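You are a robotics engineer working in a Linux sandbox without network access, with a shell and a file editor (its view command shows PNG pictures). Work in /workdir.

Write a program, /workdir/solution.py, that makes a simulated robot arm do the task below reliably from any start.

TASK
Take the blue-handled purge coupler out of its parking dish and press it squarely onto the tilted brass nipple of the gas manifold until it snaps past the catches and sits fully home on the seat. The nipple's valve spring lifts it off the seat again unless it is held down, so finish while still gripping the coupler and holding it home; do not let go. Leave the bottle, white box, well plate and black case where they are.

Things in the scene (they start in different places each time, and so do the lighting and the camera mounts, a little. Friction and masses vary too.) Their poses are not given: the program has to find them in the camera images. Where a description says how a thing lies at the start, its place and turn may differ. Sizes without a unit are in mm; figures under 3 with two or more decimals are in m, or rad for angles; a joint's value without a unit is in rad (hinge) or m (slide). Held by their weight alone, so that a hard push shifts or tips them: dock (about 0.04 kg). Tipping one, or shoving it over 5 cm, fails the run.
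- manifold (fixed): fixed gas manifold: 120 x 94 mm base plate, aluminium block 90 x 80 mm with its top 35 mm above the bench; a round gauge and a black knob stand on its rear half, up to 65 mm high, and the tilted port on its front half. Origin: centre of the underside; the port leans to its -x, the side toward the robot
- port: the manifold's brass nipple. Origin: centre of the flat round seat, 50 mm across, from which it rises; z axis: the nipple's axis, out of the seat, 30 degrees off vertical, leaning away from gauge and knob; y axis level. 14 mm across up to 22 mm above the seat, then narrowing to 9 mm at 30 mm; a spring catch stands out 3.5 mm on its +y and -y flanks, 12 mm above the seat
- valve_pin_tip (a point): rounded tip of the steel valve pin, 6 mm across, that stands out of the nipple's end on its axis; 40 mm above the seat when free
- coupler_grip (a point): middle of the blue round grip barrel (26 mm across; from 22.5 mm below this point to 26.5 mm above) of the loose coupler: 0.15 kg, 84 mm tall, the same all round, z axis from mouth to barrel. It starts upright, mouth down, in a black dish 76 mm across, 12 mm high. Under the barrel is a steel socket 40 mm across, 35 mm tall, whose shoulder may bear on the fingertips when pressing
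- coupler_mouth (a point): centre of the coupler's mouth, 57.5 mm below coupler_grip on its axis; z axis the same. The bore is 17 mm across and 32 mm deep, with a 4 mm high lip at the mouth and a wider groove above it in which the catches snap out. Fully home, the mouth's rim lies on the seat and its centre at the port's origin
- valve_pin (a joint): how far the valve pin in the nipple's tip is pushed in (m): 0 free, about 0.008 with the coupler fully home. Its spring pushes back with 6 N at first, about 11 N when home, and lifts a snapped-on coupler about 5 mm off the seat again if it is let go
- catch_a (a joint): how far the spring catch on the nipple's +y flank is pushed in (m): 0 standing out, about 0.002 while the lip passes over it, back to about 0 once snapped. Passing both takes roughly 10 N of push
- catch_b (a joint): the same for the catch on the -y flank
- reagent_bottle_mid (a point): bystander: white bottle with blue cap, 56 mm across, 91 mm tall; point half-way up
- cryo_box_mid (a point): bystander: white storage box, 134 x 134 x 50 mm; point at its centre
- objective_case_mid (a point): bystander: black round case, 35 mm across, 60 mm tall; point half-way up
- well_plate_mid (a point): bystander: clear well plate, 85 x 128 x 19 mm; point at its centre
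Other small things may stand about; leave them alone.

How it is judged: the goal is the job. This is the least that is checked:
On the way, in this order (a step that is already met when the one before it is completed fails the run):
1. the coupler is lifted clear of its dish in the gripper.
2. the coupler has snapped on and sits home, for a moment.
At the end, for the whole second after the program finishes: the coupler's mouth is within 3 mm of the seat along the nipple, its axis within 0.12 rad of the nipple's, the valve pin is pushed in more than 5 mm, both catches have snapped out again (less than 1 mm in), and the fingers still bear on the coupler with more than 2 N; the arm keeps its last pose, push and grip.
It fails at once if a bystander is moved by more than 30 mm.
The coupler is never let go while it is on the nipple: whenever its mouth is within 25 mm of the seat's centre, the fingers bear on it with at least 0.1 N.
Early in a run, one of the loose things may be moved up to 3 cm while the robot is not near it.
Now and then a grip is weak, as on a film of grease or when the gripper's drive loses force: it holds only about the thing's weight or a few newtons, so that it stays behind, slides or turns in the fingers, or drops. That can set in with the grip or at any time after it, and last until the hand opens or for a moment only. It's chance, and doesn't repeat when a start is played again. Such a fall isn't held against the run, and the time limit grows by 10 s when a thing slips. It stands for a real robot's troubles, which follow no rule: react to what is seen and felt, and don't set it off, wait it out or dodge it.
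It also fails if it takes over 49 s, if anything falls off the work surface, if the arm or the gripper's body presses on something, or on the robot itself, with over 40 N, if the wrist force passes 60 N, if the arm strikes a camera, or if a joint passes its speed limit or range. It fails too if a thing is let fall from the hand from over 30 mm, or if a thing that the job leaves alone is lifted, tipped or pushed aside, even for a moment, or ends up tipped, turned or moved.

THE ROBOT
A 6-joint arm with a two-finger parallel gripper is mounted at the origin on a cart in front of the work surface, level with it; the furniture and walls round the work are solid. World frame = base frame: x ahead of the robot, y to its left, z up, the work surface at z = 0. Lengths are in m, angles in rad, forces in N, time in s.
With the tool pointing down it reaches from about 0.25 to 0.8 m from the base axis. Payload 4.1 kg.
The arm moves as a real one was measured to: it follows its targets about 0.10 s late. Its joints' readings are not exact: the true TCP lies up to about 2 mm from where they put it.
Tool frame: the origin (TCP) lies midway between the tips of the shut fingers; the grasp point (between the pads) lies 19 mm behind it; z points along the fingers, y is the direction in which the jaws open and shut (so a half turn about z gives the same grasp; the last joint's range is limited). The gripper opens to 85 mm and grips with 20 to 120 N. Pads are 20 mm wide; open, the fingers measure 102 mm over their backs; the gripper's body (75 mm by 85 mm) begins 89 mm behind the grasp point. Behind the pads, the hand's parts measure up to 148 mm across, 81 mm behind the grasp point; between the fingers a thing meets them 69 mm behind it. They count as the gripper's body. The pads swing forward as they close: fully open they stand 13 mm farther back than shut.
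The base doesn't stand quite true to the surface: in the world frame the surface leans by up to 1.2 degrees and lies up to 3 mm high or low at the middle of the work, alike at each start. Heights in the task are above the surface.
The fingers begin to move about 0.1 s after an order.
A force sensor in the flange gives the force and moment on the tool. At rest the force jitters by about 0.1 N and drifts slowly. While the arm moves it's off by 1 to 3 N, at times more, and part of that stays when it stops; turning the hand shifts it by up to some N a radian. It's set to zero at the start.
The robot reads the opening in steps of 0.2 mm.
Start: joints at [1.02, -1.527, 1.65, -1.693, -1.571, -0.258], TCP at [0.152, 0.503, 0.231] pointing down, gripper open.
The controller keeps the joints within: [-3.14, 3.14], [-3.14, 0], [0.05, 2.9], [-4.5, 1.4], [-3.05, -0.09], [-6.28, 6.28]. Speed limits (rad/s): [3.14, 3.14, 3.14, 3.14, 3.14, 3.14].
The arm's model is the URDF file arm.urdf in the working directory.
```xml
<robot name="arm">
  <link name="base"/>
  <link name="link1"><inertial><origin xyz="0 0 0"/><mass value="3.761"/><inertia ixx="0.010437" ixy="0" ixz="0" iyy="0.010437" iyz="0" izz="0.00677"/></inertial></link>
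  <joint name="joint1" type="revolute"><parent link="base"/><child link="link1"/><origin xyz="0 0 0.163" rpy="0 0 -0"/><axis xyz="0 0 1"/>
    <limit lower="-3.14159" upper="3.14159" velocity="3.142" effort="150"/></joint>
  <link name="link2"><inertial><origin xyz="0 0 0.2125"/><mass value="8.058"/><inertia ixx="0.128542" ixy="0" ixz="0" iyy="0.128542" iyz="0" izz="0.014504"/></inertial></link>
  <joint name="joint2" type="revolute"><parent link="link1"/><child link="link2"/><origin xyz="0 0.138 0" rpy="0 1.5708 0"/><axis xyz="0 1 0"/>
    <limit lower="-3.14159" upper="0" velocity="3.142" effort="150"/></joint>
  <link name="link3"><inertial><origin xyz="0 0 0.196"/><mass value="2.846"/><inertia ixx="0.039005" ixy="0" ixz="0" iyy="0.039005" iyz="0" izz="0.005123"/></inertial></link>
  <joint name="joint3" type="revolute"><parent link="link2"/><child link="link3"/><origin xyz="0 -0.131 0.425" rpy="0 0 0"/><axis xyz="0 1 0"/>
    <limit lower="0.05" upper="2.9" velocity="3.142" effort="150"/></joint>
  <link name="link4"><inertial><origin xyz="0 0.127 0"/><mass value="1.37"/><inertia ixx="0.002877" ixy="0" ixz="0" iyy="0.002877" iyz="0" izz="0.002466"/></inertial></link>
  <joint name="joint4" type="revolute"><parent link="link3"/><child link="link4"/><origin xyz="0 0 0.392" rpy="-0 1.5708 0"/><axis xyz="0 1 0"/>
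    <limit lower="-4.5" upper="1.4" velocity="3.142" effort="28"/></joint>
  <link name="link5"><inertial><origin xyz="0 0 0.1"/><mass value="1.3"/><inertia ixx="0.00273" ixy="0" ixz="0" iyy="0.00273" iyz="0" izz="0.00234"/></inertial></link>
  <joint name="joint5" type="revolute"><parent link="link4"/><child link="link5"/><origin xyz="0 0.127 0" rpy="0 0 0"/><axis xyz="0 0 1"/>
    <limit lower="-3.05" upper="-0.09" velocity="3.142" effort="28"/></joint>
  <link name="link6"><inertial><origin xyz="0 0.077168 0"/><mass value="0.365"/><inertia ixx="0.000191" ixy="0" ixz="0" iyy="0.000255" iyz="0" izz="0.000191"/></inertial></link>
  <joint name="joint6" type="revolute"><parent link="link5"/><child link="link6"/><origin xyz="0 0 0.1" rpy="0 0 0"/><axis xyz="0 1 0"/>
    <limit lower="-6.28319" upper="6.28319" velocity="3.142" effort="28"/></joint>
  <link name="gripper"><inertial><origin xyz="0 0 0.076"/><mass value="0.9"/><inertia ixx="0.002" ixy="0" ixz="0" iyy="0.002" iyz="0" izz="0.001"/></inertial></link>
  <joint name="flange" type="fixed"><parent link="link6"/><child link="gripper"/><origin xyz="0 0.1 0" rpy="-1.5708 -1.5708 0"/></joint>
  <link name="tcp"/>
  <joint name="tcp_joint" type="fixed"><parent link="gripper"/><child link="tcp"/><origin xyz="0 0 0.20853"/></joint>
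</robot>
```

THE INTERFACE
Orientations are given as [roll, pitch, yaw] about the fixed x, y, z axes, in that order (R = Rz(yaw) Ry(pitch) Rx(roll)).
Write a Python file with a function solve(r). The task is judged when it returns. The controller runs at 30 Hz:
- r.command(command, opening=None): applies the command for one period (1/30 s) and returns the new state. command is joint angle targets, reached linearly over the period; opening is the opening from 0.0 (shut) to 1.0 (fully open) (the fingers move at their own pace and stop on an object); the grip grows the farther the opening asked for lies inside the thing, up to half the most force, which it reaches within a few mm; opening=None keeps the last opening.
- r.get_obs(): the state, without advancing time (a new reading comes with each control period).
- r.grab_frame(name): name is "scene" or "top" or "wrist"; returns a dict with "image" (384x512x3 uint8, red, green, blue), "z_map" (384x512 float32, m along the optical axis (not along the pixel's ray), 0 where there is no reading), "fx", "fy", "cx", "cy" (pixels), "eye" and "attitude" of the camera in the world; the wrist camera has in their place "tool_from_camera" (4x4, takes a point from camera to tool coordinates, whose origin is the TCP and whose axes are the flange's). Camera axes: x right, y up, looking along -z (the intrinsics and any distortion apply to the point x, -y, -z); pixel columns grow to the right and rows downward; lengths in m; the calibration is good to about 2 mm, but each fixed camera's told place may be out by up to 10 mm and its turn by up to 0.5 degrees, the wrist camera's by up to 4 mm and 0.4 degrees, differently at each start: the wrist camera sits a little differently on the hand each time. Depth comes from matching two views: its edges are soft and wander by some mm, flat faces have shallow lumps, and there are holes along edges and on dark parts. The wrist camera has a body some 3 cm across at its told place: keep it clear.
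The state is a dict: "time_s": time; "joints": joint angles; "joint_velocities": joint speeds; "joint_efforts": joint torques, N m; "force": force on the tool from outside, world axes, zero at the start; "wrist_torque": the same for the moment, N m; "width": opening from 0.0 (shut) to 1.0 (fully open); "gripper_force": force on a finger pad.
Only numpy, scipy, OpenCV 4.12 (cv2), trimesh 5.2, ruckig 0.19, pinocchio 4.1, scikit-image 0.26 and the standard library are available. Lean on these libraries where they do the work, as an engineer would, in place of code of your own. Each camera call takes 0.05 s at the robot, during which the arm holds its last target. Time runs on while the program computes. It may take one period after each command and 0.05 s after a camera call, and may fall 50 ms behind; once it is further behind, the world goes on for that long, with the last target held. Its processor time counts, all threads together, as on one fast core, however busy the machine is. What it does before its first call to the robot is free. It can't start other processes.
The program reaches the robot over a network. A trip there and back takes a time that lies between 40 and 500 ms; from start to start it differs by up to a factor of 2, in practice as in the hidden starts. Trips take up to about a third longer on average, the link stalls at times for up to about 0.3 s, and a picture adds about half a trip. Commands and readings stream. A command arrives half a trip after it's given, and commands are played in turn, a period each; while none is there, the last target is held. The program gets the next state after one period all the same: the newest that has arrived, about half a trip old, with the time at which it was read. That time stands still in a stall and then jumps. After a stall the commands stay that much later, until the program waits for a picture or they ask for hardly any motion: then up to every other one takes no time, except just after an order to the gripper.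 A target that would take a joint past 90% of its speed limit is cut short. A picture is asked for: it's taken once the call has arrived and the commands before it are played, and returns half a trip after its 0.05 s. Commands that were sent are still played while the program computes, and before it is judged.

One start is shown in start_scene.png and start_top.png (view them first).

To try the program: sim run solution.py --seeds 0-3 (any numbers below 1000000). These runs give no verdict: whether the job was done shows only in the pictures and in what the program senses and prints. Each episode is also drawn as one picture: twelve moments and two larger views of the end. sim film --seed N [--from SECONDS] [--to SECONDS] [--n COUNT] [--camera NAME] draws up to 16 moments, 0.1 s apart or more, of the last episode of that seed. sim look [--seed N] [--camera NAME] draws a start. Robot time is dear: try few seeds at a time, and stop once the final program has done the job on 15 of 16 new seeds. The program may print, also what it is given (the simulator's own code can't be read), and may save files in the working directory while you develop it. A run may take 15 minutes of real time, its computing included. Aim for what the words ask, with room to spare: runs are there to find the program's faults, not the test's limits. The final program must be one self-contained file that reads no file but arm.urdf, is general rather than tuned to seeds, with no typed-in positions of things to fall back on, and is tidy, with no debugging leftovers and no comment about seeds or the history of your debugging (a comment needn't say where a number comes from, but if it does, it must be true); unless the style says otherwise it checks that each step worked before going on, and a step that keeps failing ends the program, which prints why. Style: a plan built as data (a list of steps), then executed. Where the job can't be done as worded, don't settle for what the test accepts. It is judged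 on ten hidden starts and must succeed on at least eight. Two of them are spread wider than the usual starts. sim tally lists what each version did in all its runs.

View /workdir/start_scene.png

View /workdir/start_top.png

```bash
cd /workdir; ls -la; sim --help; sim run --help; sim film --help; sim look --help; nproc; python -V
```

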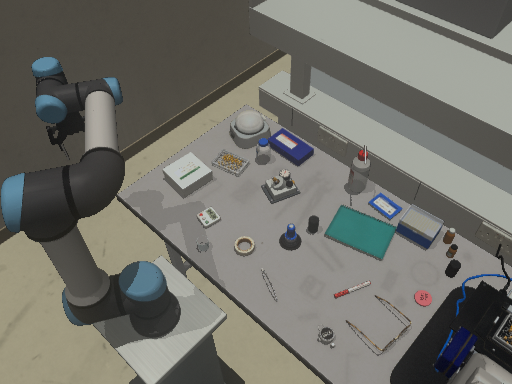

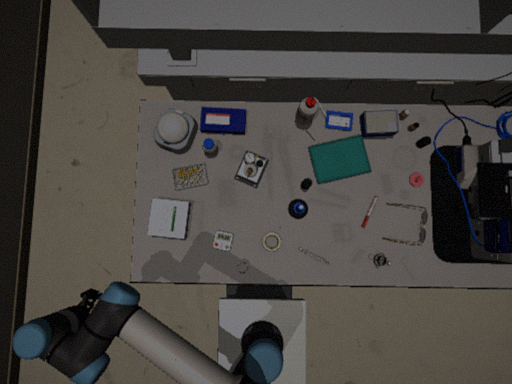

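```text
total 592
drwxr-xr-x  3 agent agent   4096 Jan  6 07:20 .
drwxr-xr-x 23 root  root    4096 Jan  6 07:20 ..
-rw-r--r--  1 agent agent   2854 Jan  1  1970 arm.urdf
drwxr-xr-x  2 agent agent   4096 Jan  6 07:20 pics
-rw-r--r--  1 agent agent 245973 Jan  1  1970 start_scene.png
-rw-r--r--  1 agent agent 335892 Jan  1  1970 start_top.png
usage: sim [-h] {run,look,film,tally} ...

positional arguments:
  {run,look,film,tally}

options:
  -h, --help            show this help message and exit
usage: sim run [-h] [--seeds SEEDS] [--film] program

positional arguments:
  program

options:
  -h, --help     show this help message and exit
  --seeds SEEDS
  --film
usage: sim film [-h] [--seed SEED] [--from START] [--to STOP] [--n N]
                [--camera CAMERA]

options:
  -h, --help       show this help message and exit
  --seed SEED
  --from START
  --to STOP
  --n N
  --camera CAMERA
usage: sim look [-h] [--seed SEED] [--camera CAMERA]

options:
  -h, --help       show this help message and exit
  --seed SEED
  --camera CAMERA
4
Python 3.13.15
```

```bash
cd /workdir; for s in 1 2 3; do sim look --seed $s; done; sim look --seed 1 --camera wrist; ls pics
```

```text
picture: /workdir/pics/look_1.png
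picture: /workdir/pics/look_2.png
picture: /workdir/pics/look_3.png
picture: /workdir/pics/look_4.png
look_1.png
look_2.png
look_3.png
look_4.png
```

View /workdir/pics/look_1.png

View /workdir/pics/look_2.png

View /workdir/pics/look_3.png

View /workdir/pics/look_4.png

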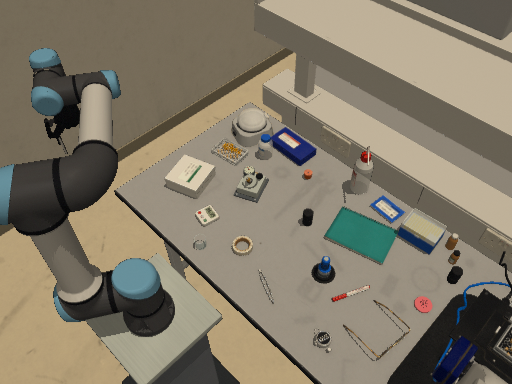

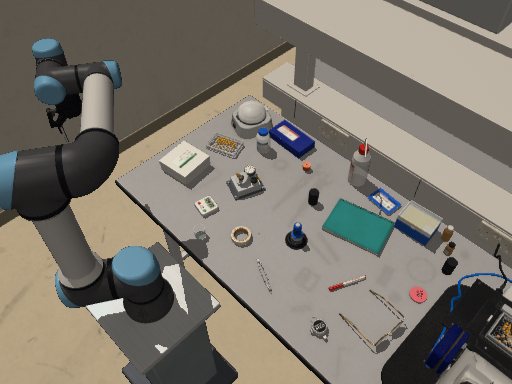

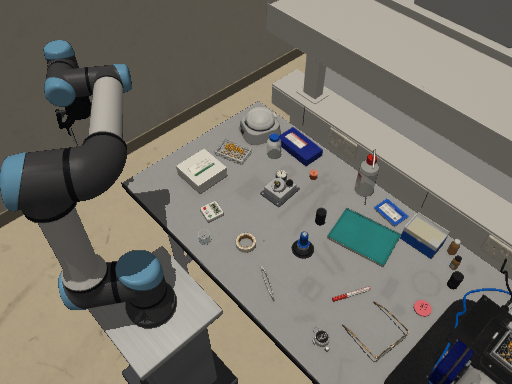

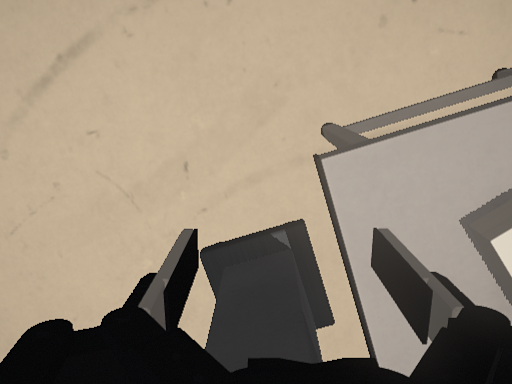

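```bash
cd /workdir; mkdir -p dev; cat > dev/grab.py <<'E'
import pickle, numpy as np, time
def solve(r):
    o=r.get_obs(); print(o)
    d={n:r.grab_frame(n) for n in ("scene","top","wrist")}
    d['obs']=o
    for n in ("scene","top","wrist"):
        print(n,{k:v for k,v in d[n].items() if k not in("image","z_map")})
    print(r.get_obs()['time_s'])
    pickle.dump(d,open('dev/start_%d.pkl'%int(time.time()*10%1e7),'wb'))
E
sim run dev/grab.py --seeds 0-3; ls dev
```

```text
seed 0: ran (1.87 s)
  peaks (forces smoothed over 0.04 s; joint_speed as a share of its limit): {'wrist_N': 0.04, 'joint_speed': 0.0}
  printed:
    {'time_s': 0.0, 'joints': array([ 1.01988 , -1.527108,  1.649652, -1.693188, -1.5708  , -0.258168]), 'joint_velocities': array([ 0.00052042, -0.00040389, -0.0014439 , -0.00076623, -0.00137675,
            0.00026869]), 'joint_efforts': array([ 4.63088538e-01, -2.53327673e+01, -2.29065597e+01, -2.50028729e+00,
            1.63711423e-02,  3.05070761e-03]), 'force': array([0., 0., 0.]), 'wrist_torque': array([-6.07989976e-05, -8.55461320e-04,  5.17477449e-04]), 'gripper_force': 0.0, 'width': 0.9994730679156908}
    scene {'fx': 473.12809326756945, 'fy': 473.12809326756945, 'cx': 266.47673763855107, 'cy': 190.60194756340022, 'eye': array([-0.23146721, -0.71687634,  1.32941377]), 'attitude': array([ 0.69452129,  0.01706325, -0.81112959])}
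    top {'fx': 371.5030709041974, 'fy': 371.5030709041974, 'cx': 252.8105769937784, 'cy': 189.9597178310177, 'eye': array([0.37877526, 0.04038247, 1.38913546]), 'attitude': array([ 1.21617343e-01,  1.37352964e-03, -1.57097938e+00])}
    wrist {'fx': 380.0237828401338, 'fy': 380.0237828401338, 'cx': 259.3473365182445, 'cy': 188.11263926050373, 'tool_from_camera': array([[ 3.44165275e-04,  9.71687782e-01,  2.36268355e-01,
             6.98407410e-02],
           [ 9.99999891e-01, -2.59937465e-04, -3.87640482e-04,
            -1.52447766e-02],
           [-3.15250523e-04,  2.36268462e-01, -9.71687766e-01,
            -1.90038491e-01],
           [ 0.00000000e+00,  0.00000000e+00,  0.00000000e+00,
             1.00000000e+00]])}
    0.525
seed 1: ran (2.02 s)
  peaks (forces smoothed over 0.04 s; joint_speed as a share of its limit): {'wrist_N': 0.04, 'joint_speed': 0.0}
  printed:
    {'time_s': 0.0, 'joints': array([ 1.019904, -1.527084,  1.649604, -1.693224, -1.570788, -0.258084]), 'joint_velocities': array([-0.00043999,  0.00027313, -0.00123906, -0.00024601,  0.00129579,
            0.00148052]), 'joint_efforts': array([ 4.64743033e-01, -2.53427720e+01, -2.29027835e+01, -2.49915424e+00,
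            2.48020787e-02,  7.10376696e-03]), 'force': array([0., 0., 0.]), 'wrist_torque': array([0.00991528, 0.00660981, 0.00373619]), 'gripper_force': 0.0, 'width': 0.9994730679156908}
    scene {'fx': 473.12809326756945, 'fy': 473.12809326756945, 'cx': 266.47673763855107, 'cy': 190.60194756340022, 'eye': array([-0.21355048, -0.69732025,  1.32858044]), 'attitude': array([ 0.70449282, -0.00496473, -0.79552762])}
    top {'fx': 371.5030709041974, 'fy': 371.5030709041974, 'cx': 252.8105769937784, 'cy': 189.9597178310177, 'eye': array([0.37372166, 0.03122391, 1.38137172]), 'attitude': array([ 9.73601303e-02,  7.87313001e-04, -1.58992065e+00])}
    wrist {'fx': 380.0237828401338, 'fy': 380.0237828401338, 'cx': 259.3473365182445, 'cy': 188.11263926050373, 'tool_from_camera': array([[ 3.44165275e-04,  9.71687782e-01,  2.36268355e-01,
             6.98401091e-02],
           [ 9.99999891e-01, -2.59937465e-04, -3.87640482e-04,
            -1.52386816e-02],
           [-3.15250523e-04,  2.36268462e-01, -9.71687766e-01,
            -1.90039046e-01],
           [ 0.00000000e+00,  0.00000000e+00,  0.00000000e+00,
             1.00000000e+00]])}
    0.6583
seed 2: ran (1.9 s)
  peaks (forces smoothed over 0.04 s; joint_speed as a share of its limit): {'wrist_N': 0.04, 'joint_speed': 0.0}
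  printed:
    {'time_s': 0.0, 'joints': array([ 1.01994 , -1.527084,  1.649628, -1.693188, -1.570824, -0.25806 ]), 'joint_velocities': array([-0.00061319, -0.00059399,  0.00083011,  0.00031289,  0.00062284,
           -0.00075253]), 'joint_efforts': array([ 4.63115947e-01, -2.53494973e+01, -2.29068578e+01, -2.50043938e+00,
            1.70634353e-02, -5.49693679e-03]), 'force': array([0., 0., 0.]), 'wrist_torque': array([-0.00015221,  0.00144047,  0.00108625]), 'gripper_force': 0.0, 'width': 0.9994730679156908}
    scene {'fx': 473.12809326756945, 'fy': 473.12809326756945, 'cx': 266.47673763855107, 'cy': 190.60194756340022, 'eye': array([-0.23748368, -0.71396652,  1.33395746]), 'attitude': array([ 0.69758561, -0.00799525, -0.78933502])}
    top {'fx': 371.5030709041974, 'fy': 371.5030709041974, 'cx': 252.8105769937784, 'cy': 189.9597178310177, 'eye': array([0.36299459, 0.02169119, 1.41452323]), 'attitude': array([ 0.12008628,  0.01030454, -1.60061212])}
    wrist {'fx': 380.0237828401338, 'fy': 380.0237828401338, 'cx': 259.3473365182445, 'cy': 188.11263926050373, 'tool_from_camera': array([[ 3.44165275e-04,  9.71687782e-01,  2.36268355e-01,
             6.98420482e-02],
           [ 9.99999891e-01, -2.59937465e-04, -3.87640482e-04,
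            -1.52294604e-02],
           [-3.15250523e-04,  2.36268462e-01, -9.71687766e-01,
            -1.90040742e-01],
           [ 0.00000000e+00,  0.00000000e+00,  0.00000000e+00,
             1.00000000e+00]])}
    0.55
seed 3: ran (1.79 s)
  peaks (forces smoothed over 0.04 s; joint_speed as a share of its limit): {'wrist_N': 0.04, 'joint_speed': 0.0}
  printed:
    {'time_s': 0.0, 'joints': array([ 1.019916, -1.527096,  1.649592, -1.6932  , -1.570752, -0.258096]), 'joint_velocities': array([-8.41907538e-04,  7.22231316e-04,  9.89162983e-05,  5.89351748e-04,
           -4.93071551e-04, -4.26384374e-04]), 'joint_efforts': array([ 4.56730271e-01, -2.53607964e+01, -2.29085767e+01, -2.49187978e+00,
            2.06637362e-02, -1.09523686e-03]), 'force': array([0., 0., 0.]), 'wrist_torque': array([-0.00780575,  0.0012226 ,  0.00595052]), 'gripper_force': 0.0, 'width': 0.9994730679156908}
    scene {'fx': 473.12809326756945, 'fy': 473.12809326756945, 'cx': 266.47673763855107, 'cy': 190.60194756340022, 'eye': array([-0.22669994, -0.70140035,  1.33871157]), 'attitude': array([ 0.69824897, -0.02868368, -0.75565885])}
    top {'fx': 371.5030709041974, 'fy': 371.5030709041974, 'cx': 252.8105769937784, 'cy': 189.9597178310177, 'eye': array([0.37786788, 0.02153074, 1.40882133]), 'attitude': array([ 0.10480263,  0.00453494, -1.58307086])}
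    wrist {'fx': 380.0237828401338, 'fy': 380.0237828401338, 'cx': 259.3473365182445, 'cy': 188.11263926050373, 'tool_from_camera': array([[ 3.44165275e-04,  9.71687782e-01,  2.36268355e-01,
             6.98395660e-02],
           [ 9.99999891e-01, -2.59937465e-04, -3.87640482e-04,
            -1.52402540e-02],
           [-3.15250523e-04,  2.36268462e-01, -9.71687766e-01,
            -1.90038684e-01],
           [ 0.00000000e+00,  0.00000000e+00,  0.00000000e+00,
             1.00000000e+00]])}
    0.4583
4 run
grab.py
start_2201449.pkl
start_2201450.pkl
start_2201458.pkl
start_2201508.pkl
```

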